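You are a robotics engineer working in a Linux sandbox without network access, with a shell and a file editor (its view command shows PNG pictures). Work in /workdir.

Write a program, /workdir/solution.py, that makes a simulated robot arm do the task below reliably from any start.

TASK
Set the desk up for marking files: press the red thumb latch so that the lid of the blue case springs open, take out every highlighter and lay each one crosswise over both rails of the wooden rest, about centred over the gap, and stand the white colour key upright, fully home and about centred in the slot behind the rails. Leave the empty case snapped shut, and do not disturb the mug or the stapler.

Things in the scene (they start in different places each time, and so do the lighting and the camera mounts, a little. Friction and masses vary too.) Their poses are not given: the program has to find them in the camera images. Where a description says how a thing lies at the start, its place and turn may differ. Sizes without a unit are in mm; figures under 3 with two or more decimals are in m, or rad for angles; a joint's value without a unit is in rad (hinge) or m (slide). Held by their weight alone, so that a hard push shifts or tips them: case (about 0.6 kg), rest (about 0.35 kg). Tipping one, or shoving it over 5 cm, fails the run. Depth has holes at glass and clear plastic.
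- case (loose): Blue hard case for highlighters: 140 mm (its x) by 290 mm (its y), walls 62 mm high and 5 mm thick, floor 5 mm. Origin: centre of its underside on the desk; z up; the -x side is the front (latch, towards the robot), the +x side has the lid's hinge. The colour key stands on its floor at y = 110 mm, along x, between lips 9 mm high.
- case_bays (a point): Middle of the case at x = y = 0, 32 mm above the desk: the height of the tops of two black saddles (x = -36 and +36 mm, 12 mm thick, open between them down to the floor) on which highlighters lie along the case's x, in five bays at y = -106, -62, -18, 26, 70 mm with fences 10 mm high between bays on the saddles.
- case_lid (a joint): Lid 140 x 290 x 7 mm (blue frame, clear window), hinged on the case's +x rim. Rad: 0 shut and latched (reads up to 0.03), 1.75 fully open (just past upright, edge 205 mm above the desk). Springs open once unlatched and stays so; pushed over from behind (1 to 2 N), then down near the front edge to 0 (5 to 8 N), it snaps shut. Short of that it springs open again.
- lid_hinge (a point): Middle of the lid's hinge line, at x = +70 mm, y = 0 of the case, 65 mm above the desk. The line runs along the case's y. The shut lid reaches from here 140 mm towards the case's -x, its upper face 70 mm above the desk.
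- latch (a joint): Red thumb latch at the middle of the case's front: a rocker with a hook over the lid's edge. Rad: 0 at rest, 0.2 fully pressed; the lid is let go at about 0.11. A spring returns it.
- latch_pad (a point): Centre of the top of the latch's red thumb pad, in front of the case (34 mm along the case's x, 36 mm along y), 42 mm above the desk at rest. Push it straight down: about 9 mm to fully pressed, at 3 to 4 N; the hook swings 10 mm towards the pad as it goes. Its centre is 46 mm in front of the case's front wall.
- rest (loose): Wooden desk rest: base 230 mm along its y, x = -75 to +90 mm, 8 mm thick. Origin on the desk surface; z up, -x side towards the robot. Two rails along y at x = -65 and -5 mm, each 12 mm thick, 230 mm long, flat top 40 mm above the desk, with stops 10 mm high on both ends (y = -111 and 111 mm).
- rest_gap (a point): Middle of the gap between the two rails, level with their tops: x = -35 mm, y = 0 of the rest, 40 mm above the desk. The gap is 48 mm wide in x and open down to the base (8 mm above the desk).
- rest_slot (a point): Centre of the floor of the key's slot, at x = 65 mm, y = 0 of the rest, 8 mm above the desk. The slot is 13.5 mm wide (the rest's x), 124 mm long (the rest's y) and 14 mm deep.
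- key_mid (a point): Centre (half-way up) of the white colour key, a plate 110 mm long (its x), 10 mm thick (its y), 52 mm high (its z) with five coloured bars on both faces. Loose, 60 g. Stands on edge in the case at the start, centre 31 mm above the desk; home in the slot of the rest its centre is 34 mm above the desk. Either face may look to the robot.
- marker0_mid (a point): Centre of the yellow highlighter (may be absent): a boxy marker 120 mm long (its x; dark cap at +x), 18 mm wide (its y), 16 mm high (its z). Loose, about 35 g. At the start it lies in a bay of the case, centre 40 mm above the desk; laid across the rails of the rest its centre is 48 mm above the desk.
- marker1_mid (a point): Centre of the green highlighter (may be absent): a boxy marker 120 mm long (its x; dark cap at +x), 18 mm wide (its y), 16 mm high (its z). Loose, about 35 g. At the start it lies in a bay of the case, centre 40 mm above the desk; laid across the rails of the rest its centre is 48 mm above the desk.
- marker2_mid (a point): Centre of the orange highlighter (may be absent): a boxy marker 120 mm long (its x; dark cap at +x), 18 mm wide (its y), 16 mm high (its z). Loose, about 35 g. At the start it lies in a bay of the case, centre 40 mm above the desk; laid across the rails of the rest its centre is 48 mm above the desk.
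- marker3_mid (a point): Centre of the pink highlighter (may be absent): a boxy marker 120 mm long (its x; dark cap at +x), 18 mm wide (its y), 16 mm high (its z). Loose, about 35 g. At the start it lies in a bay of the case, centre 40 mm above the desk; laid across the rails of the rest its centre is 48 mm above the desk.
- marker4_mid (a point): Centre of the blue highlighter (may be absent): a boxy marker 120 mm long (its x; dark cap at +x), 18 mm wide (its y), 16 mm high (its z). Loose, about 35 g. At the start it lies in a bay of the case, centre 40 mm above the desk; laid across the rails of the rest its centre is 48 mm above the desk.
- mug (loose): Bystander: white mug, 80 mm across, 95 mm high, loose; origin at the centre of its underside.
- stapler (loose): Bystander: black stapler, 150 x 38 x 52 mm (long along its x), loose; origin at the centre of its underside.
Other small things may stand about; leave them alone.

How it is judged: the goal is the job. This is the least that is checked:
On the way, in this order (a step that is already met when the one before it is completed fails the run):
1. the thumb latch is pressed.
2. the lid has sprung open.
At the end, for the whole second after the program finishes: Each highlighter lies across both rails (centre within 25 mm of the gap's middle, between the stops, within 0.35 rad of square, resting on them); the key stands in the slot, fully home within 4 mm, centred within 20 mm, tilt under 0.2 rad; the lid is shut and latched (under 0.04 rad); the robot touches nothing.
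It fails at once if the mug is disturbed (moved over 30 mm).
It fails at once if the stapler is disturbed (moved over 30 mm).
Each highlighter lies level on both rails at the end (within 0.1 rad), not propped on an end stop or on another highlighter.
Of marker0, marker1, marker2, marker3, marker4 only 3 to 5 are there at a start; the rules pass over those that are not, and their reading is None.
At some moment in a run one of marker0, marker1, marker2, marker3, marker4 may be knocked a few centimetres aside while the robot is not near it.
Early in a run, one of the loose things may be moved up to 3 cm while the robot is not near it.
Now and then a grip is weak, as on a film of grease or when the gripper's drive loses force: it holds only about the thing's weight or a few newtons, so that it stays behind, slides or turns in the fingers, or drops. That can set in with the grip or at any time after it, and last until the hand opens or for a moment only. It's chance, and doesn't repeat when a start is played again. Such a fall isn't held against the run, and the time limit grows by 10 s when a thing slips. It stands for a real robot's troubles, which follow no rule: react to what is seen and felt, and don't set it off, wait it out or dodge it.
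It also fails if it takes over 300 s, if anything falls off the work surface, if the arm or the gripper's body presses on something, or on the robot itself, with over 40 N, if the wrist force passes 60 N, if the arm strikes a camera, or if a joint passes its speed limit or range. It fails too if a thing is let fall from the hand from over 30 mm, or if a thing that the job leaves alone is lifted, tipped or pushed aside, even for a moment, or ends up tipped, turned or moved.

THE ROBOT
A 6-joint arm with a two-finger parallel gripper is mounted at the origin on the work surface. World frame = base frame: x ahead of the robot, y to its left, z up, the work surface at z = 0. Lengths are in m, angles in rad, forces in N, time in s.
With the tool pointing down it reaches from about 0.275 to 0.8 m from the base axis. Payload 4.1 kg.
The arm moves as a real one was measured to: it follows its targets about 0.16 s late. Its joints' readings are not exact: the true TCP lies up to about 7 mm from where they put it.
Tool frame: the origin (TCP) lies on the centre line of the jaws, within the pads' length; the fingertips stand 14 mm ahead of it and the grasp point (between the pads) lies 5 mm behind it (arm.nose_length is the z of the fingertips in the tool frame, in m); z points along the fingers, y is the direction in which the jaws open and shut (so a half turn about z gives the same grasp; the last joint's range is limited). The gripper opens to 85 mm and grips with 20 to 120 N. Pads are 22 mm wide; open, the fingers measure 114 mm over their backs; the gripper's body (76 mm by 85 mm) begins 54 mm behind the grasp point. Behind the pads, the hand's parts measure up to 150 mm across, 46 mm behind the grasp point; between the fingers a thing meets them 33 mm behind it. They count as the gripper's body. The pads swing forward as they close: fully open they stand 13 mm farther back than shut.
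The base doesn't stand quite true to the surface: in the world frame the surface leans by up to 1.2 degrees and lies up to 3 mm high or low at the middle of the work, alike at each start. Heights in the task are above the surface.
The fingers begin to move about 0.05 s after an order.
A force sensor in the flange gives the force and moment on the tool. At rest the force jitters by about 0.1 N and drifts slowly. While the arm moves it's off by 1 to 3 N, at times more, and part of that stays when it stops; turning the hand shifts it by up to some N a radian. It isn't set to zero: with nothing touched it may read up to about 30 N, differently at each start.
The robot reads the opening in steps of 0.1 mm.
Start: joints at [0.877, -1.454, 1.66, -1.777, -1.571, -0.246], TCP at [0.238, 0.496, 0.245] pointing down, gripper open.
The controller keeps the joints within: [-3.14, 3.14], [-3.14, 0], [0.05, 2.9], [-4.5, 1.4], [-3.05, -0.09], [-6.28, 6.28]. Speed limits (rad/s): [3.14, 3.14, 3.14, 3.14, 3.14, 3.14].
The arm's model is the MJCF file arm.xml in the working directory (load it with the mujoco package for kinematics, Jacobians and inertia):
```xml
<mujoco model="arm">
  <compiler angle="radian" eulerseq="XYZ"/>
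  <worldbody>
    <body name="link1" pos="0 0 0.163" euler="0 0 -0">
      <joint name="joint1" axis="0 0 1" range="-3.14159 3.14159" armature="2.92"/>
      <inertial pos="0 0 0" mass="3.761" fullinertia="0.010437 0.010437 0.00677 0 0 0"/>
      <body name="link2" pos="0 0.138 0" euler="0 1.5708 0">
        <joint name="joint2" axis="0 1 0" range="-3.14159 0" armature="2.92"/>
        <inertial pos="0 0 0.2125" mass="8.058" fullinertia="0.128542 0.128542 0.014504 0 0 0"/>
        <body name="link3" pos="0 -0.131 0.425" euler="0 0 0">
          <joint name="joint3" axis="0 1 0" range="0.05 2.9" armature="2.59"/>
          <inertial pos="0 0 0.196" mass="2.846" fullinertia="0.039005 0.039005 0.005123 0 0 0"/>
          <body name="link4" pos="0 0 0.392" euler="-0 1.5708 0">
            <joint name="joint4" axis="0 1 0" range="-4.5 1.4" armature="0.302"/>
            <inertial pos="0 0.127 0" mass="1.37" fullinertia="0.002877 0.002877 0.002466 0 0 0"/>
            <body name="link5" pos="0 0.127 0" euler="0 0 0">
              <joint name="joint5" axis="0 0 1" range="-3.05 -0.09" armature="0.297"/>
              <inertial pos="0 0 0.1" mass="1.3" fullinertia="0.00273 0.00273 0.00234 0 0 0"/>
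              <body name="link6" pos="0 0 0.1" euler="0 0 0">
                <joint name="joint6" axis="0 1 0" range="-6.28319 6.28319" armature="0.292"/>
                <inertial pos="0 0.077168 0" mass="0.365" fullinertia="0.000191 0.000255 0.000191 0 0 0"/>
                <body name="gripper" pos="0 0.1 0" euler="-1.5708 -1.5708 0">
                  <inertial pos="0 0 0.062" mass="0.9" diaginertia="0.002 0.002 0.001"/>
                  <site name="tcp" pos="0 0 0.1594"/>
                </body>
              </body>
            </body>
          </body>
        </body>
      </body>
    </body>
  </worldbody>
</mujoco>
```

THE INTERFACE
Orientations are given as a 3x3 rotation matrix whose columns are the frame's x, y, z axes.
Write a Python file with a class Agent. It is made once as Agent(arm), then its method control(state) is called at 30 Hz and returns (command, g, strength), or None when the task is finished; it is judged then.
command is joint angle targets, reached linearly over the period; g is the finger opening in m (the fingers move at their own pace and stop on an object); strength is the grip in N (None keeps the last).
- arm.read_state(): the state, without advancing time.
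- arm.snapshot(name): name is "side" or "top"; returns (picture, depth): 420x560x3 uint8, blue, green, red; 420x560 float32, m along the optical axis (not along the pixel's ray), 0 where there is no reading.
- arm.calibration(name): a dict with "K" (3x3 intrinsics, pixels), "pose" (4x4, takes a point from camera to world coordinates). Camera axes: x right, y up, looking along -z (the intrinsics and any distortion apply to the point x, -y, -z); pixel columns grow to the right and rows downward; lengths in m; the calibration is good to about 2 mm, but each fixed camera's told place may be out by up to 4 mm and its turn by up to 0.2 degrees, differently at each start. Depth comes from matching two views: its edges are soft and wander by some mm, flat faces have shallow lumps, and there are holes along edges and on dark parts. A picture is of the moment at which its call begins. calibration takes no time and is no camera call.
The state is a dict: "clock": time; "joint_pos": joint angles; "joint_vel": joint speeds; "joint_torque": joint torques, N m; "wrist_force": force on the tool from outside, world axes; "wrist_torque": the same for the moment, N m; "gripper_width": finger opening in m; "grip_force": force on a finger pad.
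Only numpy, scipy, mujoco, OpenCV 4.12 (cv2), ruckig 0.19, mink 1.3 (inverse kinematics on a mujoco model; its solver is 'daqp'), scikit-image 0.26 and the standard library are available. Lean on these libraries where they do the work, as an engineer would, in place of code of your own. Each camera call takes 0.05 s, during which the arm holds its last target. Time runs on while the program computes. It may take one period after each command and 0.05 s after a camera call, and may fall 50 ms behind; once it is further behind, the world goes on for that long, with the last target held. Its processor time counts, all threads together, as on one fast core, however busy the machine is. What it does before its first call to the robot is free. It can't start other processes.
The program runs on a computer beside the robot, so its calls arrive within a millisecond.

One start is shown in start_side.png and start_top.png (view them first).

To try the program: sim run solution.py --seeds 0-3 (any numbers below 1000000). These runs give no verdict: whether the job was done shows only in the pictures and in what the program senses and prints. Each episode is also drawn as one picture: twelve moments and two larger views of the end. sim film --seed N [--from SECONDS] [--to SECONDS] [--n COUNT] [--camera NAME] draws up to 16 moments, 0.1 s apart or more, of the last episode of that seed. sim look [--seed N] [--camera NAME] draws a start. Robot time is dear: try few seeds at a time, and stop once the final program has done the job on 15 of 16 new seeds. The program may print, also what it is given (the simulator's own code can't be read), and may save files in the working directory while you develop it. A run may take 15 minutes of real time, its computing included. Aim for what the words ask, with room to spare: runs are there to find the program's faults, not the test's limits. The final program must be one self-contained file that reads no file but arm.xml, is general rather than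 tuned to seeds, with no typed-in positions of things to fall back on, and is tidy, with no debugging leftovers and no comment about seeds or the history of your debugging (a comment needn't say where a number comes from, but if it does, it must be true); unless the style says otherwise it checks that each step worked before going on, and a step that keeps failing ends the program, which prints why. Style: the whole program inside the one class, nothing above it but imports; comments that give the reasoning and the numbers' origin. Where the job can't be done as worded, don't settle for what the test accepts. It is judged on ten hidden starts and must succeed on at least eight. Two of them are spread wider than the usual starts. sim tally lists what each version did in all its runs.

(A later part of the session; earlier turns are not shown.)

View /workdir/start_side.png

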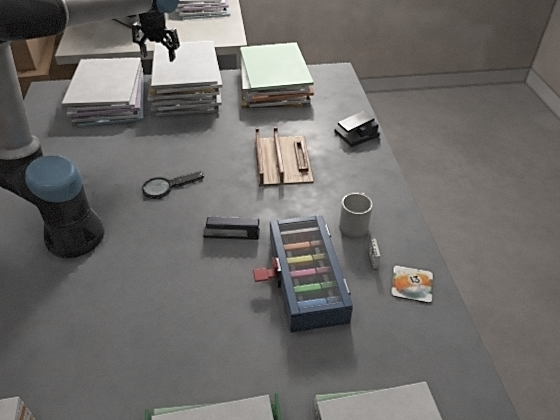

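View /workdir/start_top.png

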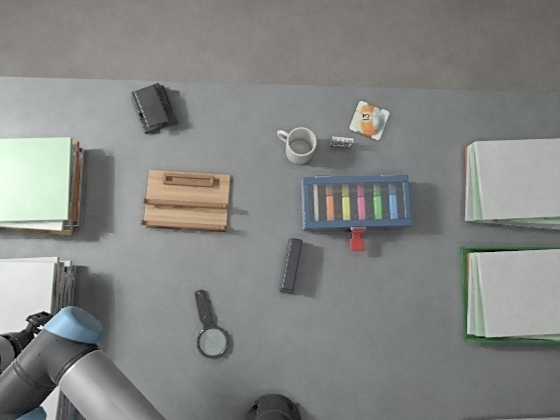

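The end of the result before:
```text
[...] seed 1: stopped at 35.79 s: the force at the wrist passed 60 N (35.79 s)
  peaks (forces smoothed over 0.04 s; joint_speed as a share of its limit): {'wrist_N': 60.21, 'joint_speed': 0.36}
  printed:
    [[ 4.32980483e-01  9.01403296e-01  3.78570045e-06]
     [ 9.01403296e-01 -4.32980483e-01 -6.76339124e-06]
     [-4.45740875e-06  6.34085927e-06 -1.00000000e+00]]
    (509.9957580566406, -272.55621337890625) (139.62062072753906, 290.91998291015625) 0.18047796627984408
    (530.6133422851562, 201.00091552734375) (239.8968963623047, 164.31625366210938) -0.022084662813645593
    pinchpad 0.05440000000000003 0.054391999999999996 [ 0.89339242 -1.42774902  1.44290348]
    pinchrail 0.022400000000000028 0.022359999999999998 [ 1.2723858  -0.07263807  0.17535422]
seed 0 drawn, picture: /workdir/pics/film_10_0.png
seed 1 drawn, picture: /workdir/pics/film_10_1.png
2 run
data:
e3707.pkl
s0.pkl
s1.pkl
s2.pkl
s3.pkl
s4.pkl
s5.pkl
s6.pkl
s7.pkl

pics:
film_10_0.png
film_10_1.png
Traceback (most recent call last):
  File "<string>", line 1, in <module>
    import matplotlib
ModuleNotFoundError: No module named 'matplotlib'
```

```bash
cd /workdir; ls -la data; python - <<'E'
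import pickle,io,numpy as np
u=pickle._Unpickler(open('data/e3707.pkl','rb'))
try:u.load()
except Exception as e:print(type(e))
log=u.metastack[0][0];print(len(log))
shots=u.metastack[1];print([x for x in shots if isinstance(x,str)])
pickle.dump((log,dict(zip(shots[::2],shots[1::2]))),open('/tmp/e0.pkl','wb'))
np.set_printoptions(precision=2,suppress=True,linewidth=200)
for tag,n in(('pinchpad',28),('press',48),('rail',30),('pinchrail',24),('put',42)):
    L=[l for l in log if l[0]==tag];print(tag)
    for l in L[:-n:6]+L[-n:]:
        s=l[1];print('%.2f'%s['clock'],(l[2]*1000).round(2),round(l[3][2]*1000,2),s['wrist_force']-L[0][1]['wrist_force'],(s['wrist_torque']-L[0][1]['wrist_torque'])*10,'%.1f %.1f %.1f'%(l[4]*1000,s['gripper_width']*1000,s['grip_force']))
E
```

View /workdir/pics/film_10_1.png

```text
total 168488
drwxr-xr-x 2 agent agent     4096 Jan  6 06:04 .
drwxr-xr-x 4 agent agent     4096 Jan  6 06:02 ..
-rw-r--r-- 1 agent agent 67108864 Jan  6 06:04 e3707.pkl
-rw-r--r-- 1 agent agent 13173219 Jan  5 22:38 s0.pkl
-rw-r--r-- 1 agent agent 13173219 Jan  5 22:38 s1.pkl
-rw-r--r-- 1 agent agent 13173219 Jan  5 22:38 s2.pkl
-rw-r--r-- 1 agent agent 13173219 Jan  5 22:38 s3.pkl
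-rw-r--r-- 1 agent agent 13173219 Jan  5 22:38 s4.pkl
-rw-r--r-- 1 agent agent 13173219 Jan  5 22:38 s5.pkl
-rw-r--r-- 1 agent agent 13173219 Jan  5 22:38 s6.pkl
-rw-r--r-- 1 agent agent 13173219 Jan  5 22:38 s7.pkl
<class 'EOFError'>
1383
['shut', 'pinch', 'press', 'open']
pinchpad
5.90 [418.02 301.49  24.34] 20.0 [0. 0. 0.] [0. 0. 0.] 60.0 60.0 0.0
6.10 [418.04 301.51  20.33] 20.0 [ 0.03  1.81 -0.17] [ 0.31  0.18 -0.08] 60.0 60.0 0.0
6.30 [418.08 301.52  20.02] 20.0 [ 0.01  1.29 -0.4 ] [ 0.27 -0.01  0.11] 60.0 60.0 0.0
6.50 [418.09 301.53  20.  ] 20.0 [ 0.35  1.62 -0.34] [ 0.23 -0.06 -0.  ] 59.6 60.0 0.0
6.70 [418.08 301.53  20.  ] 20.0 [ 0.13  1.41 -0.39] [0.32 0.17 0.15] 57.2 58.1 0.0
6.90 [418.08 301.53  20.  ] 20.0 [-0.13  1.09 -0.11] [0.03 0.13 0.03] 54.8 55.7 0.0
7.10 [418.08 301.53  20.  ] 20.0 [ 0.11  1.65 -0.41] [0.18 0.08 0.06] 52.4 53.4 0.0
7.13 [418.08 301.53  20.  ] 20.0 [-0.06  1.34 -0.6 ] [0.18 0.07 0.15] 52.0 52.9 0.0
7.17 [418.08 301.53  20.  ] 20.0 [ 0.13  1.43 -0.31] [0.12 0.05 0.08] 51.6 52.5 0.0
7.20 [418.08 301.53  20.  ] 20.0 [ 0.17  1.62 -0.58] [0.25 0.03 0.11] 51.2 52.1 0.0
7.23 [418.09 301.53  20.  ] 20.0 [ 0.21  1.45 -0.31] [0.15 0.12 0.05] 50.8 51.7 0.0
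7.27 [418.09 301.53  20.  ] 20.0 [-0.29  1.44 -0.53] [0.34 0.25 0.07] 50.4 51.4 0.0
7.30 [418.09 301.53  20.  ] 20.0 [ 0.19  1.49 -0.42] [ 0.26 -0.07  0.11] 50.0 51.0 0.0
7.33 [418.08 301.53  20.  ] 20.0 [-0.02  1.58 -0.62] [0.23 0.07 0.06] 49.6 50.5 0.0
7.37 [418.08 301.53  20.  ] 20.0 [-0.02  1.62 -0.58] [0.3  0.05 0.09] 49.2 50.1 0.0
7.40 [418.08 301.53  20.  ] 20.0 [ 0.17  1.27 -0.34] [0.22 0.11 0.07] 48.8 49.7 0.0
7.43 [418.08 301.53  20.  ] 20.0 [ 0.2   1.36 -0.35] [0.24 0.14 0.06] 48.4 49.3 0.0
7.47 [418.09 301.53  20.  ] 20.0 [ 0.17  1.12 -0.38] [ 0.17 -0.04  0.05] 48.0 49.0 0.0
7.50 [418.08 301.53  20.  ] 20.0 [ 0.22  1.13 -0.35] [ 0.23 -0.05  0.06] 47.6 48.6 0.0
7.53 [418.09 301.53  20.  ] 20.0 [ 0.01  1.21 -0.23] [-0.61  0.41 -0.04] 47.2 48.2 0.2
7.57 [418.08 301.48  20.  ] 20.0 [-0.89 -0.49  1.18] [-4.84  2.57 -0.2 ] 47.2 47.7 0.9
7.60 [418.08 301.42  20.  ] 20.0 [-0.74 -0.32  1.1 ] [-4.13  2.   -0.21] 47.2 47.3 0.8
7.63 [418.09 301.42  20.01] 20.0 [-0.53 -0.17  1.29] [-4.18  2.04 -0.23] 47.2 47.2 0.9
7.67 [418.09 301.42  20.02] 20.0 [-0.49  0.03  0.64] [-4.08  1.99 -0.19] 47.2 47.2 0.9
7.70 [418.09 301.41  20.02] 20.0 [-0.61 -0.15  1.14] [-4.13  1.93 -0.2 ] 47.2 47.2 0.9
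7.73 [418.09 301.41  20.02] 20.0 [-0.41  0.09  1.2 ] [-4.12  1.87 -0.17] 47.2 47.2 0.8
7.77 [418.09 301.41  20.02] 20.0 [-0.39 -0.1   0.97] [-4.    1.93 -0.25] 47.2 47.2 0.8
7.80 [418.09 301.41  20.02] 20.0 [-0.28  0.16  0.97] [-4.12  2.03 -0.19] 47.2 47.2 0.8
7.83 [418.09 301.41  20.02] 20.0 [-0.71 -0.04  1.22] [-4.07  2.05 -0.09] 47.2 47.2 0.8
7.87 [418.09 301.41  20.02] 20.0 [-0.57 -0.08  0.94] [-3.97  1.98 -0.25] 47.2 47.2 0.8
7.90 [418.09 301.41  20.02] 20.0 [-0.66  0.13  0.79] [-3.98  1.96 -0.2 ] 47.2 47.2 0.8
7.93 [418.09 301.41  20.02] 20.0 [-0.24  0.04  0.84] [-4.04  1.93 -0.23] 47.2 47.2 0.8
7.97 [418.09 301.41  20.02] 20.0 [-0.58 -0.06  0.85] [-4.19  1.97 -0.2 ] 47.2 47.2 0.8
8.00 [418.09 301.41  20.02] 20.0 [-0.45  0.2   1.  ] [-4.22  1.94 -0.15] 47.2 47.2 0.8
8.03 [418.09 301.41  20.02] 20.0 [-0.69 -0.21  0.93] [-4.06  2.04 -0.3 ] 47.2 47.2 0.8
press
10.63 [418.09 301.53  70.  ] 69.96 [0. 0. 0.] [0. 0. 0.] 0.0 0.0 0.0
10.83 [418.11 301.54  69.57] 67.74 [-0.23  0.05  0.03] [ 0.19 -0.21  0.09] 0.0 0.0 0.0
11.03 [418.09 301.53  67.49] 65.34 [ 0.03  0.42 -0.54] [ 0.28 -0.08  0.09] 0.0 0.0 0.0
11.23 [418.09 301.53  65.12] 62.94 [-0.38  0.98 -0.96] [ 0.28  0.14 -0.02] 0.0 0.0 0.0
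11.43 [418.09 301.53  62.72] 60.54 [-0.35  1.07 -1.08] [ 0.09 -0.    0.01] 0.0 0.0 0.0
11.63 [418.09 301.53  60.32] 58.14 [-0.56  0.74  0.16] [0.42 0.09 0.03] 0.0 0.0 0.0
11.83 [418.08 301.53  57.92] 55.74 [ 0.11  0.77 -0.78] [ 0.33 -0.26  0.05] 0.0 0.0 0.0
12.03 [418.08 301.53  55.52] 53.34 [ 0.46  0.26 -1.04] [ 0.37 -0.22 -0.18] 0.0 0.0 0.0
12.23 [418.09 301.53  53.12] 50.94 [ 0.21  1.16 -0.44] [ 0.27 -0.16  0.06] 0.0 0.0 0.0
12.43 [418.09 301.53  50.72] 48.54 [-0.51  1.43 -0.3 ] [0.48 0.09 0.02] 0.0 0.0 0.0
12.63 [418.09 301.53  48.33] 46.14 [-0.15  1.4   0.13] [ 0.5  -0.26  0.07] 0.0 0.0 0.0
12.67 [418.09 301.53  47.92] 45.74 [-0.22  0.87 -0.51] [ 0.42 -0.08  0.04] 0.0 0.0 0.0
12.70 [418.09 301.53  47.52] 45.34 [ 0.28  1.08 -0.43] [ 0.44 -0.04 -0.05] 0.0 0.0 0.0
12.73 [418.08 301.53  47.12] 44.94 [-0.19  1.15 -0.32] [ 0.43 -0.26  0.07] 0.0 0.0 0.0
12.77 [418.09 301.53  46.73] 44.54 [ 0.26  1.32 -0.16] [ 0.69 -0.17  0.08] 0.0 0.0 0.0
12.80 [418.09 301.53  46.32] 44.14 [ 0.46  1.74 -0.27] [ 0.61 -0.29  0.15] 0.0 0.0 0.0
12.83 [418.09 301.53  45.92] 43.74 [0.44 1.2  0.03] [ 0.35 -0.29 -0.03] 0.0 0.0 0.0
12.87 [418.09 301.53  45.53] 43.34 [ 0.23  0.91 -0.13] [ 0.45 -0.16  0.01] 0.0 0.0 0.0
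12.90 [418.09 301.53  45.12] 42.94 [ 0.33  1.16 -0.16] [ 0.25 -0.11  0.03] 0.0 0.0 0.0
12.93 [418.09 301.53  44.72] 42.54 [ 0.11  0.87 -0.22] [ 0.36 -0.17 -0.05] 0.0 0.0 0.0
12.97 [418.09 301.53  44.33] 42.14 [0.44 0.33 0.31] [ 0.25 -0.09 -0.01] 0.0 0.0 0.0
13.00 [418.09 301.53  43.92] 41.74 [ 0.58  0.52 -0.16] [ 0.3  -0.43  0.08] 0.0 0.0 0.0
13.03 [418.08 301.53  43.52] 41.34 [ 0.49  0.61 -0.01] [ 0.29 -0.39 -0.01] 0.0 0.0 0.0
13.07 [418.09 301.53  43.12] 40.94 [0.95 0.98 0.03] [ 0.3  -0.33  0.03] 0.0 0.0 0.0
13.10 [418.08 301.53  42.72] 40.54 [0.4  1.07 0.26] [ 0.36 -0.06  0.09] 0.0 0.0 0.5
13.13 [418.07 301.57  42.36] 40.14 [-2.53  0.98  3.4 ] [ 0.59  6.92 -0.1 ] 0.0 0.0 1.5
13.17 [417.97 301.6   41.96] 39.74 [-3.15  1.27  3.43] [0.84 7.95 0.02] 0.0 0.0 1.7
13.20 [417.94 301.63  41.57] 39.34 [-2.83  1.23  3.67] [ 1.24  7.96 -0.  ] 0.0 0.0 1.8
13.23 [417.95 301.65  41.19] 38.94 [-2.77  1.24  3.21] [1.4  7.82 0.05] 0.0 0.0 1.8
13.27 [417.94 301.67  40.79] 38.54 [-3.27  1.14  3.  ] [1.53 7.91 0.13] 0.0 0.0 1.9
13.30 [417.95 301.68  40.41] 38.14 [-2.99  0.56  2.63] [1.61 8.05 0.05] 0.0 0.0 1.9
13.33 [417.95 301.68  40.01] 37.74 [-3.7   1.08  3.19] [1.87 8.21 0.18] 0.0 0.0 1.9
13.37 [417.95 301.69  39.61] 37.34 [-3.58  1.24  3.41] [1.88 8.06 0.11] 0.0 -0.0 1.9
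13.40 [417.96 301.69  39.22] 36.94 [-3.78  1.32  3.3 ] [2.11 8.02 0.13] 0.0 -0.0 1.9
13.43 [417.95 301.69  38.81] 36.54 [-4.22  1.81  3.7 ] [2.13 8.26 0.04] 0.0 -0.0 2.0
13.47 [417.94 301.7   38.42] 36.14 [-4.43  1.91  3.69] [2.14 8.95 0.05] 0.0 -0.0 2.2
13.50 [417.94 301.71  38.03] 35.74 [-4.24  1.86  3.9 ] [2.44 9.07 0.16] 0.0 -0.0 2.3
13.53 [417.94 301.71  37.63] 35.34 [-4.08  2.31  3.75] [2.2  8.95 0.21] 0.0 -0.0 2.3
13.57 [417.96 301.72  37.25] 34.94 [-4.38  1.83  3.95] [2.21 8.76 0.18] 0.0 -0.0 2.4
13.60 [417.97 301.72  36.85] 34.54 [-3.85  1.46  4.1 ] [2.35 8.63 0.2 ] 0.0 -0.0 2.4
13.63 [417.97 301.72  36.46] 34.14 [-3.68  1.16  3.99] [2.03 8.5  0.05] 0.0 -0.0 2.5
13.67 [417.98 301.72  36.07] 33.74 [-3.35  1.41  4.07] [2.05 8.55 0.21] 0.0 -0.0 2.5
13.70 [417.98 301.72  35.68] 33.34 [-3.4   1.21  4.15] [2.07 8.56 0.03] 0.0 -0.0 2.6
13.73 [417.99 301.73  35.28] 32.94 [-3.08  1.48  4.45] [ 2.21  8.53 -0.05] 0.0 -0.0 2.7
13.77 [418.01 301.74  34.91] 32.94 [-4.68  1.35  8.54] [ 1.78 12.17 -0.14] 0.0 -0.0 4.9
13.80 [418.06 301.8   34.63] 32.94 [-5.98  0.51 13.  ] [ 0.27 14.87 -0.09] 0.0 -0.0 7.1
13.83 [418.2  301.85  34.45] 32.94 [-7.02  0.35 15.85] [-0.54 16.79 -0.09] 0.0 -0.0 8.7
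13.87 [418.3  301.9   34.31] 32.94 [-7.4   0.5  18.09] [-0.87 18.04 -0.  ] 0.0 -0.0 9.6
13.90 [418.36 301.94  34.2 ] 32.94 [-7.65  0.66 18.82] [-0.78 18.52 -0.2 ] 0.0 -0.0 10.0
13.93 [418.4  301.96  34.12] 32.94 [-7.67  0.86 19.29] [-0.72 18.81 -0.04] 0.0 -0.0 10.2
13.97 [418.52 301.97  34.11] 32.94 [-6.47  0.06 22.71] [-1.84 15.85  0.04] 0.0 -0.0 11.4
14.00 [418.51 301.99  34.09] 32.94 [-8.23  0.98 19.15] [-0.79 20.58 -0.08] 0.0 -0.0 10.2
14.03 [418.43 301.99  34.  ] 32.94 [-8.06  1.17 19.38] [-0.51 19.59  0.06] 0.0 -0.0 10.4
14.07 [418.44 302.    33.98] 32.94 [-8.12  0.93 19.78] [-0.88 19.89 -0.03] 0.0 -0.0 10.6
14.10 [418.45 302.    33.97] 32.94 [-8.43  0.88 20.34] [-1.05 20.31 -0.07] 0.0 -0.0 10.7
14.13 [418.44 302.01  33.97] 32.94 [-8.14  0.82 19.88] [-1.08 20.56  0.09] 0.0 -0.0 10.7
14.17 [418.44 302.01  33.96] 32.94 [-8.38  1.02 20.09] [-1.04 20.58  0.04] 0.0 -0.0 10.7
14.20 [418.44 302.01  33.96] 32.94 [-8.16  0.89 19.93] [-1.   20.64  0.03] 0.0 -0.0 10.7
14.23 [418.44 302.01  33.95] 32.94 [-8.37  0.61 20.29] [-1.   20.79  0.04] 0.0 -0.0 10.8
rail
22.00 [ 536.66 -126.     60.01] 59.96 [0. 0. 0.] [0. 0. 0.] 0.0 0.0 0.0
22.20 [ 536.68 -126.01   59.67] 58.43 [ 0.21 -0.03 -0.33] [-0.   -0.14  0.03] 0.0 0.0 0.0
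22.40 [ 536.67 -126.     58.27] 56.83 [-0.17  0.37  0.01] [0.27 0.03 0.15] 0.0 0.0 0.0
22.60 [ 536.67 -126.     56.68] 55.23 [-0.2   0.01  0.03] [-0.04 -0.08  0.16] 0.0 0.0 0.0
22.80 [ 536.67 -126.     55.08] 53.63 [ 0.33  0.17 -0.37] [ 0.09 -0.22 -0.01] 0.0 0.0 0.0
23.00 [ 536.67 -126.     53.48] 52.03 [-0.05 -0.64  0.38] [-0.24 -0.    0.26] 0.0 0.0 0.0
23.20 [ 536.66 -126.     51.88] 50.43 [-0.72 -0.29  0.12] [0.03 0.25 0.17] 0.0 0.0 0.0
23.40 [ 536.67 -126.     50.29] 48.83 [-0.16 -0.32  0.18] [-0.1   0.14  0.09] 0.0 0.0 0.0
23.60 [ 536.67 -126.     48.68] 47.23 [ 0.24 -0.49  0.07] [-0.17 -0.19  0.29] 0.0 0.0 0.0
23.80 [ 536.67 -126.     47.08] 45.63 [-0.12 -0.72  0.11] [-0.24  0.12  0.08] 0.0 0.0 0.0
24.00 [ 536.66 -126.     45.48] 44.03 [-0.6  -0.73 -0.53] [-0.16  0.03  0.21] 0.0 0.0 0.0
24.03 [ 536.67 -126.     45.22] 43.76 [-0.14 -0.83 -0.69] [-0.17 -0.11  0.23] 0.0 0.0 0.0
24.07 [ 536.67 -126.     44.95] 43.49 [-0.23 -0.42 -0.76] [-0.16  0.01  0.23] 0.0 0.0 0.0
24.10 [ 536.67 -126.     44.68] 43.23 [ 0.16 -0.63 -0.65] [-0.28 -0.06  0.13] 0.0 0.0 0.0
24.13 [ 536.66 -126.     44.42] 42.96 [ 0.3  -0.53 -0.63] [-0.05 -0.19  0.19] 0.0 0.0 0.0
24.17 [ 536.67 -126.     44.15] 42.69 [ 0.08 -0.51 -0.33] [-0.16 -0.07  0.23] 0.0 0.0 0.0
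24.20 [ 536.67 -126.     43.88] 42.43 [ 0.41 -0.76 -0.18] [-0.19 -0.27  0.17] 0.0 0.0 0.0
24.23 [ 536.67 -126.     43.62] 42.16 [ 0.47 -0.7  -0.19] [-0.21 -0.16  0.  ] 0.0 0.0 0.0
24.27 [ 536.67 -126.     43.35] 41.89 [ 0.42 -0.67 -0.08] [-0.27 -0.15  0.12] 0.0 0.0 0.0
24.30 [ 536.67 -126.     43.08] 41.63 [ 0.51 -0.99 -0.27] [-0.23 -0.22  0.18] 0.0 0.0 0.0
24.33 [ 536.67 -126.     42.82] 41.36 [ 0.42 -1.28  0.15] [-0.33 -0.09  0.1 ] 0.0 0.0 0.0
24.37 [ 536.67 -126.     42.55] 41.09 [ 0.37 -0.75  0.21] [-0.37 -0.1   0.28] 0.0 0.0 0.0
24.40 [ 536.67 -126.     42.28] 40.83 [ 0.26 -1.12  0.1 ] [-0.47 -0.04  0.21] 0.0 0.0 0.0
24.43 [ 536.67 -126.     42.01] 40.56 [ 0.42 -1.28  0.42] [-0.41 -0.04  0.07] 0.0 0.0 0.0
24.47 [ 536.67 -126.     41.75] 40.29 [-0.23 -1.08  0.32] [-0.25  0.1   0.15] 0.0 0.0 0.0
24.50 [ 536.67 -126.01   41.49] 40.29 [-1.89 -0.4   5.56] [1.52 4.33 0.18] 0.0 0.0 3.1
24.53 [ 536.75 -126.04   41.41] 40.29 [-3.51  0.6  10.34] [3.84 9.09 0.21] 0.0 0.0 5.0
24.57 [ 536.86 -126.1    41.37] 40.29 [-4.03  1.5  12.82] [ 4.64 11.25  0.03] 0.0 0.0 6.3
24.60 [ 536.95 -126.13   41.34] 40.29 [-4.38  1.7  14.59] [ 5.1  12.39  0.15] 0.0 0.0 7.1
24.63 [ 537.02 -126.17   41.32] 40.29 [-4.9   1.83 15.17] [ 5.38 13.09 -0.02] 0.0 0.0 7.6
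24.67 [ 537.06 -126.19   41.31] 40.29 [-5.23  1.89 15.98] [ 5.55 13.46  0.08] 0.0 0.0 7.9
24.70 [ 537.09 -126.21   41.31] 40.29 [-5.38  1.9  16.13] [ 5.69 13.75  0.03] 0.0 0.0 8.1
24.73 [ 537.11 -126.21   41.3 ] 40.29 [-5.65  1.77 16.81] [ 5.79 13.84  0.14] 0.0 0.0 8.2
24.77 [ 537.12 -126.22   41.3 ] 40.29 [-5.49  1.79 16.76] [ 5.77 14.04 -0.02] 0.0 0.0 8.3
24.80 [ 537.13 -126.22   41.3 ] 40.29 [-5.31  2.52 16.98] [ 5.8  14.33  0.08] 0.0 0.0 8.3
24.83 [ 537.13 -126.22   41.3 ] 40.29 [-5.66  2.17 17.13] [ 5.74 14.25  0.1 ] 0.0 0.0 8.3
24.87 [ 537.14 -126.23   41.3 ] 40.29 [-5.47  1.8  16.86] [ 5.73 14.28  0.08] 0.0 0.0 8.4
24.90 [ 537.14 -126.22   41.3 ] 40.29 [-5.36  1.86 17.03] [ 5.83 14.23  0.03] 0.0 0.0 8.4
24.93 [ 537.14 -126.23   41.3 ] 40.29 [-5.6   2.17 17.03] [ 5.63 14.18  0.15] 0.0 0.0 8.4
24.97 [ 537.14 -126.23   41.3 ] 40.29 [-5.51  2.18 17.26] [ 5.77 14.25  0.06] 0.0 0.0 8.4
pinchrail
27.17 [ 536.62 -125.98   27.8 ] 25.0 [0. 0. 0.] [0. 0. 0.] 40.0 40.0 0.0
27.37 [ 536.63 -125.99   25.22] 25.0 [ 0.54 -0.1  -0.38] [-0.13 -0.03  0.09] 40.0 40.0 0.0
27.57 [ 536.66 -126.     25.01] 25.0 [ 0.47 -0.08  0.35] [-0.07 -0.04 -0.05] 40.0 40.0 0.0
27.77 [ 536.67 -126.     25.  ] 25.0 [0.66 0.37 0.15] [-0.13 -0.07  0.06] 39.6 40.0 0.0
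27.97 [ 536.66 -126.     25.  ] 25.0 [ 0.1  -0.02 -0.17] [-0.03 -0.04  0.09] 37.2 38.2 0.0
28.17 [ 536.66 -126.     25.  ] 25.0 [0.53 0.3  0.36] [-0.16  0.06  0.01] 34.8 35.8 0.0
28.37 [ 536.66 -126.     25.  ] 25.0 [0.1  0.07 0.13] [-0.11  0.22  0.06] 32.4 33.4 0.0
28.57 [ 536.66 -126.     25.  ] 25.0 [0.41 0.05 0.16] [-0.13  0.01  0.02] 30.0 30.9 0.0
28.77 [ 536.66 -126.     25.  ] 25.0 [ 0.29 -0.    0.08] [-0.1   0.01 -0.01] 27.6 28.5 0.0
28.93 [ 536.66 -126.     25.  ] 25.0 [ 0.37  0.2  -0.03] [-0.09 -0.06 -0.01] 25.6 26.5 0.0
28.97 [ 536.66 -126.     25.  ] 25.0 [0.63 0.16 0.16] [-0.08  0.06  0.09] 25.2 26.1 0.0
29.00 [ 536.67 -126.     25.  ] 25.0 [0.73 0.17 0.18] [-0.12  0.12  0.  ] 24.8 25.7 0.0
29.03 [ 536.66 -126.     25.  ] 25.0 [ 0.39 -0.03  0.21] [ 0.05  0.09 -0.09] 24.4 25.4 0.0
29.07 [ 536.67 -126.     25.  ] 25.0 [ 0.24 -0.21  0.26] [-0.14 -0.1   0.15] 24.0 25.0 0.0
29.10 [ 536.66 -126.     25.  ] 25.0 [0.08 0.11 0.24] [-0.12  0.14  0.03] 23.6 24.5 0.0
29.13 [ 536.66 -126.     25.  ] 25.0 [0.07 0.02 0.35] [-0.14 -0.03  0.06] 23.2 24.1 0.0
29.17 [ 536.66 -126.     25.  ] 25.0 [ 0.3  -0.02  0.01] [-0.02 -0.01  0.01] 22.8 23.7 0.0
29.20 [ 536.67 -126.     25.  ] 25.0 [ 0.44 -0.    0.38] [-0.17  0.08 -0.02] 22.4 23.3 0.0
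29.23 [ 536.64 -126.     25.  ] 25.0 [-0.85  0.04  0.6 ] [-0.31  2.97 -0.11] 22.4 23.0 0.5
29.27 [ 536.6  -126.02   24.99] 25.0 [-0.4   0.03  1.05] [-0.34  2.19 -0.  ] 22.4 22.6 0.4
29.30 [ 536.61 -126.03   25.  ] 25.0 [-0.55  0.17  0.72] [-0.31  3.05 -0.15] 22.4 22.5 0.6
29.33 [ 536.61 -126.02   25.  ] 25.0 [-0.81 -0.11  1.09] [-0.37  3.02 -0.08] 22.4 22.4 0.5
29.37 [ 536.61 -126.02   25.01] 25.0 [-0.62  0.1   1.06] [-0.19  2.98 -0.23] 22.4 22.4 0.5
29.40 [ 536.61 -126.03   25.01] 25.0 [-0.52 -0.    0.97] [-0.41  2.85 -0.19] 22.4 22.4 0.5
29.43 [ 536.61 -126.03   25.01] 25.0 [-0.78 -0.04  1.04] [-0.32  2.85 -0.11] 22.4 22.4 0.5
29.47 [ 536.61 -126.03   25.01] 25.0 [-0.65  0.27  1.35] [-0.41  2.83 -0.11] 22.4 22.4 0.5
29.50 [ 536.61 -126.02   25.01] 25.0 [-0.6   0.48  1.14] [-0.39  2.78 -0.11] 22.4 22.4 0.5
29.53 [ 536.61 -126.03   25.01] 25.0 [-0.8   0.2   0.76] [-0.39  2.88 -0.22] 22.4 22.4 0.5
29.57 [ 536.61 -126.03   25.01] 25.0 [-0.71 -0.21  0.84] [-0.32  2.88  0.01] 22.4 22.4 0.5
29.60 [ 536.61 -126.02   25.01] 25.0 [-0.5  -0.05  0.95] [-0.17  2.77  0.01] 22.4 22.4 0.5
29.63 [ 536.61 -126.03   25.01] 25.0 [-0.72 -0.07  0.86] [-0.32  2.83 -0.08] 22.4 22.4 0.5
29.67 [ 536.61 -126.03   25.01] 25.0 [-0.61  0.1   0.75] [-0.34  2.91 -0.04] 22.4 22.4 0.5
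29.70 [ 536.61 -126.03   25.01] 25.0 [-0.55  0.06  0.66] [-0.32  2.95 -0.1 ] 22.4 22.4 0.5
put
44.10 [ 506.77 -128.78   60.01] 59.96 [0. 0. 0.] [0. 0. 0.] 0.0 17.1 39.9
44.30 [ 506.8  -128.79   59.55] 57.74 [-0.38  0.08 -0.22] [ 0.11  0.04 -0.07] 0.0 17.1 39.9
44.50 [ 506.78 -128.79   57.47] 55.34 [-0.15  0.39 -0.24] [ 0.01  0.02 -0.07] 0.0 17.1 39.9
44.70 [ 506.77 -128.78   55.09] 52.94 [-0.91  0.77  0.01] [ 0.22  0.19 -0.1 ] 0.0 17.1 39.9
44.90 [ 506.78 -128.78   52.7 ] 50.54 [-0.38  0.54  0.45] [ 0.03 -0.15 -0.15] 0.0 17.1 39.9
45.10 [ 506.78 -128.79   50.3 ] 48.14 [-0.3   0.05 -0.41] [-0.13 -0.03 -0.27] 0.0 17.1 39.9
45.30 [ 506.78 -128.78   47.9 ] 45.74 [-0.69  0.28 -0.57] [-0.   -0.03 -0.03] 0.0 17.1 39.9
45.50 [ 506.78 -128.78   45.5 ] 43.34 [-0.83 -0.25 -0.16] [ 0.02  0.05 -0.08] 0.0 17.1 39.9
45.53 [ 506.78 -128.78   45.1 ] 42.94 [-0.49  0.07 -0.16] [ 0.04 -0.05 -0.09] 0.0 17.1 39.9
45.57 [ 506.78 -128.78   44.7 ] 42.54 [-0.88 -0.17  0.28] [ 0.08  0.   -0.18] 0.0 17.1 39.9
45.60 [ 506.78 -128.78   44.3 ] 42.14 [-0.33  0.42 -0.14] [ 0.01  0.05 -0.08] 0.0 17.1 39.9
45.63 [ 506.78 -128.78   43.9 ] 41.74 [-0.27  0.5   0.08] [-0.07  0.11  0.01] 0.0 17.1 39.9
45.67 [ 506.78 -128.78   43.5 ] 41.34 [-1.08  0.5  -0.15] [-0.01  0.05  0.02] 0.0 17.1 39.9
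45.70 [ 506.78 -128.78   43.1 ] 40.94 [-0.62  0.27  0.45] [ 0.17  0.01 -0.03] 0.0 17.1 39.9
45.73 [ 506.78 -128.79   42.7 ] 40.54 [-0.61  0.74  0.64] [ 0.15  0.03 -0.05] 0.0 17.1 39.9
45.77 [ 506.78 -128.78   42.3 ] 40.14 [-0.89  0.86  0.27] [ 0.22  0.17 -0.14] 0.0 17.1 39.9
45.80 [ 506.78 -128.78   41.9 ] 39.74 [-0.74  0.07  0.59] [ 0.1  -0.08 -0.06] 0.0 17.1 39.9
45.83 [ 506.78 -128.78   41.5 ] 39.34 [-0.28  0.47  0.21] [0.3  0.04 0.02] 0.0 17.1 39.9
45.87 [ 506.77 -128.78   41.09] 38.94 [-0.33  0.73  0.04] [ 0.18  0.04 -0.01] 0.0 17.1 39.9
45.90 [ 506.78 -128.78   40.7 ] 38.54 [-0.21  0.74  0.24] [ 0.41 -0.04 -0.1 ] 0.0 17.1 39.9
45.93 [ 506.78 -128.78   40.3 ] 38.14 [-0.46  1.4   0.18] [ 0.36 -0.01 -0.09] 0.0 17.1 39.9
45.97 [ 506.78 -128.78   39.9 ] 37.74 [-0.34  0.64  0.03] [ 0.38  0.07 -0.15] 0.0 17.1 39.9
46.00 [ 506.86 -128.84   39.63] 37.74 [-3.5   1.91 11.7 ] [ 2.67  8.61 -0.  ] 0.0 17.1 41.4
46.03 [ 507.06 -128.98   39.57] 37.74 [-5.16  2.16 17.43] [ 4.13 13.06 -0.05] 0.0 17.1 42.2
46.07 [ 507.24 -129.11   39.52] 37.74 [-6.46  2.71 22.23] [ 4.91 16.72 -0.06] 0.0 17.1 42.7
46.10 [ 507.38 -129.2    39.48] 37.74 [-7.63  2.65 25.78] [ 5.53 18.97  0.04] 0.0 17.1 43.1
46.13 [ 507.48 -129.27   39.46] 37.74 [-7.77  2.9  27.47] [ 5.75 20.41 -0.06] 0.0 17.1 43.4
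46.17 [ 507.55 -129.32   39.45] 37.74 [-8.05  2.87 28.42] [ 6.08 21.21  0.04] 0.0 17.1 43.5
46.20 [ 507.58 -129.35   39.44] 37.74 [-9.01  3.11 29.75] [ 7.3  24.    0.07] 0.0 17.1 43.7
46.23 [ 507.59 -129.35   39.43] 37.74 [-9.7   3.58 30.45] [ 7.7  25.01  0.04] 0.0 17.1 43.8
46.27 [ 507.59 -129.34   39.42] 37.74 [-9.76  3.31 30.93] [ 7.98 25.84 -0.05] 0.0 17.1 43.9
46.30 [ 507.59 -129.35   39.43] 37.74 [-9.87  3.67 30.9 ] [ 8.14 26.1  -0.07] 0.0 17.1 43.9
46.33 [ 507.62 -129.36   39.43] 37.74 [-9.93  3.32 30.89] [ 7.58 25.16 -0.02] 0.0 17.1 43.8
46.37 [ 507.62 -129.36   39.42] 37.74 [-9.56  3.55 31.05] [ 7.7  25.4   0.04] 0.0 17.1 43.9
46.40 [ 507.62 -129.36   39.43] 37.74 [-9.65  3.59 31.1 ] [ 7.84 25.63  0.09] 34.0 17.1 43.9
46.43 [ 507.62 -129.36   39.42] 37.74 [-9.67  3.58 31.09] [ 7.79 25.73  0.03] 34.0 17.1 43.9
46.47 [ 507.64 -129.36   39.38] 37.74 [2.05 0.08 2.84] [-0.57 -2.46 -0.04] 34.0 18.4 0.0
46.50 [ 507.21 -129.04   38.63] 37.74 [-1.33  0.51 -0.31] [ 0.35  0.6  -0.04] 34.0 23.0 0.0
46.53 [ 506.93 -128.86   38.15] 37.74 [-0.69 -0.05  0.34] [0.09 0.18 0.02] 34.0 27.9 0.0
46.57 [ 506.84 -128.81   37.93] 37.74 [-0.44  0.42  1.1 ] [ 0.07  0.02 -0.05] 34.0 32.7 0.0
46.60 [ 506.81 -128.81   37.84] 37.74 [-0.2  -0.15  0.85] [ 0.24 -0.15 -0.21] 34.0 33.9 0.0
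46.63 [ 506.8  -128.8    37.79] 37.74 [-0.04  0.11  0.98] [ 0.18 -0.12 -0.08] 34.0 34.0 0.0
46.67 [ 506.8  -128.8    37.77] 37.74 [-0.22  0.18  0.99] [ 0.19  0.02 -0.07] 34.0 34.0 0.0
46.70 [ 506.79 -128.8    37.75] 37.74 [-0.08  0.38  0.97] [ 0.27 -0.01 -0.15] 34.0 34.0 0.0
46.73 [ 506.8  -128.8    37.75] 37.74 [ 0.08 -0.1   0.79] [ 0.06 -0.21 -0.27] 34.0 34.0 0.0
46.77 [ 506.8  -128.79   37.74] 37.74 [-0.2   0.06  0.68] [-0.01 -0.19 -0.16] 34.0 34.0 0.0
46.80 [ 506.8  -128.79   37.74] 37.74 [-0.14  0.3   0.71] [ 0.09  0.04 -0.05] 34.0 34.0 0.0
46.83 [ 506.79 -128.79   37.74] 37.74 [-0.3   0.26  0.93] [ 0.18 -0.12 -0.15] 34.0 34.0 0.0
46.87 [ 506.8  -128.79   37.74] 37.74 [-0.17  0.21  0.63] [ 0.12 -0.05 -0.06] 34.0 34.0 0.0
```

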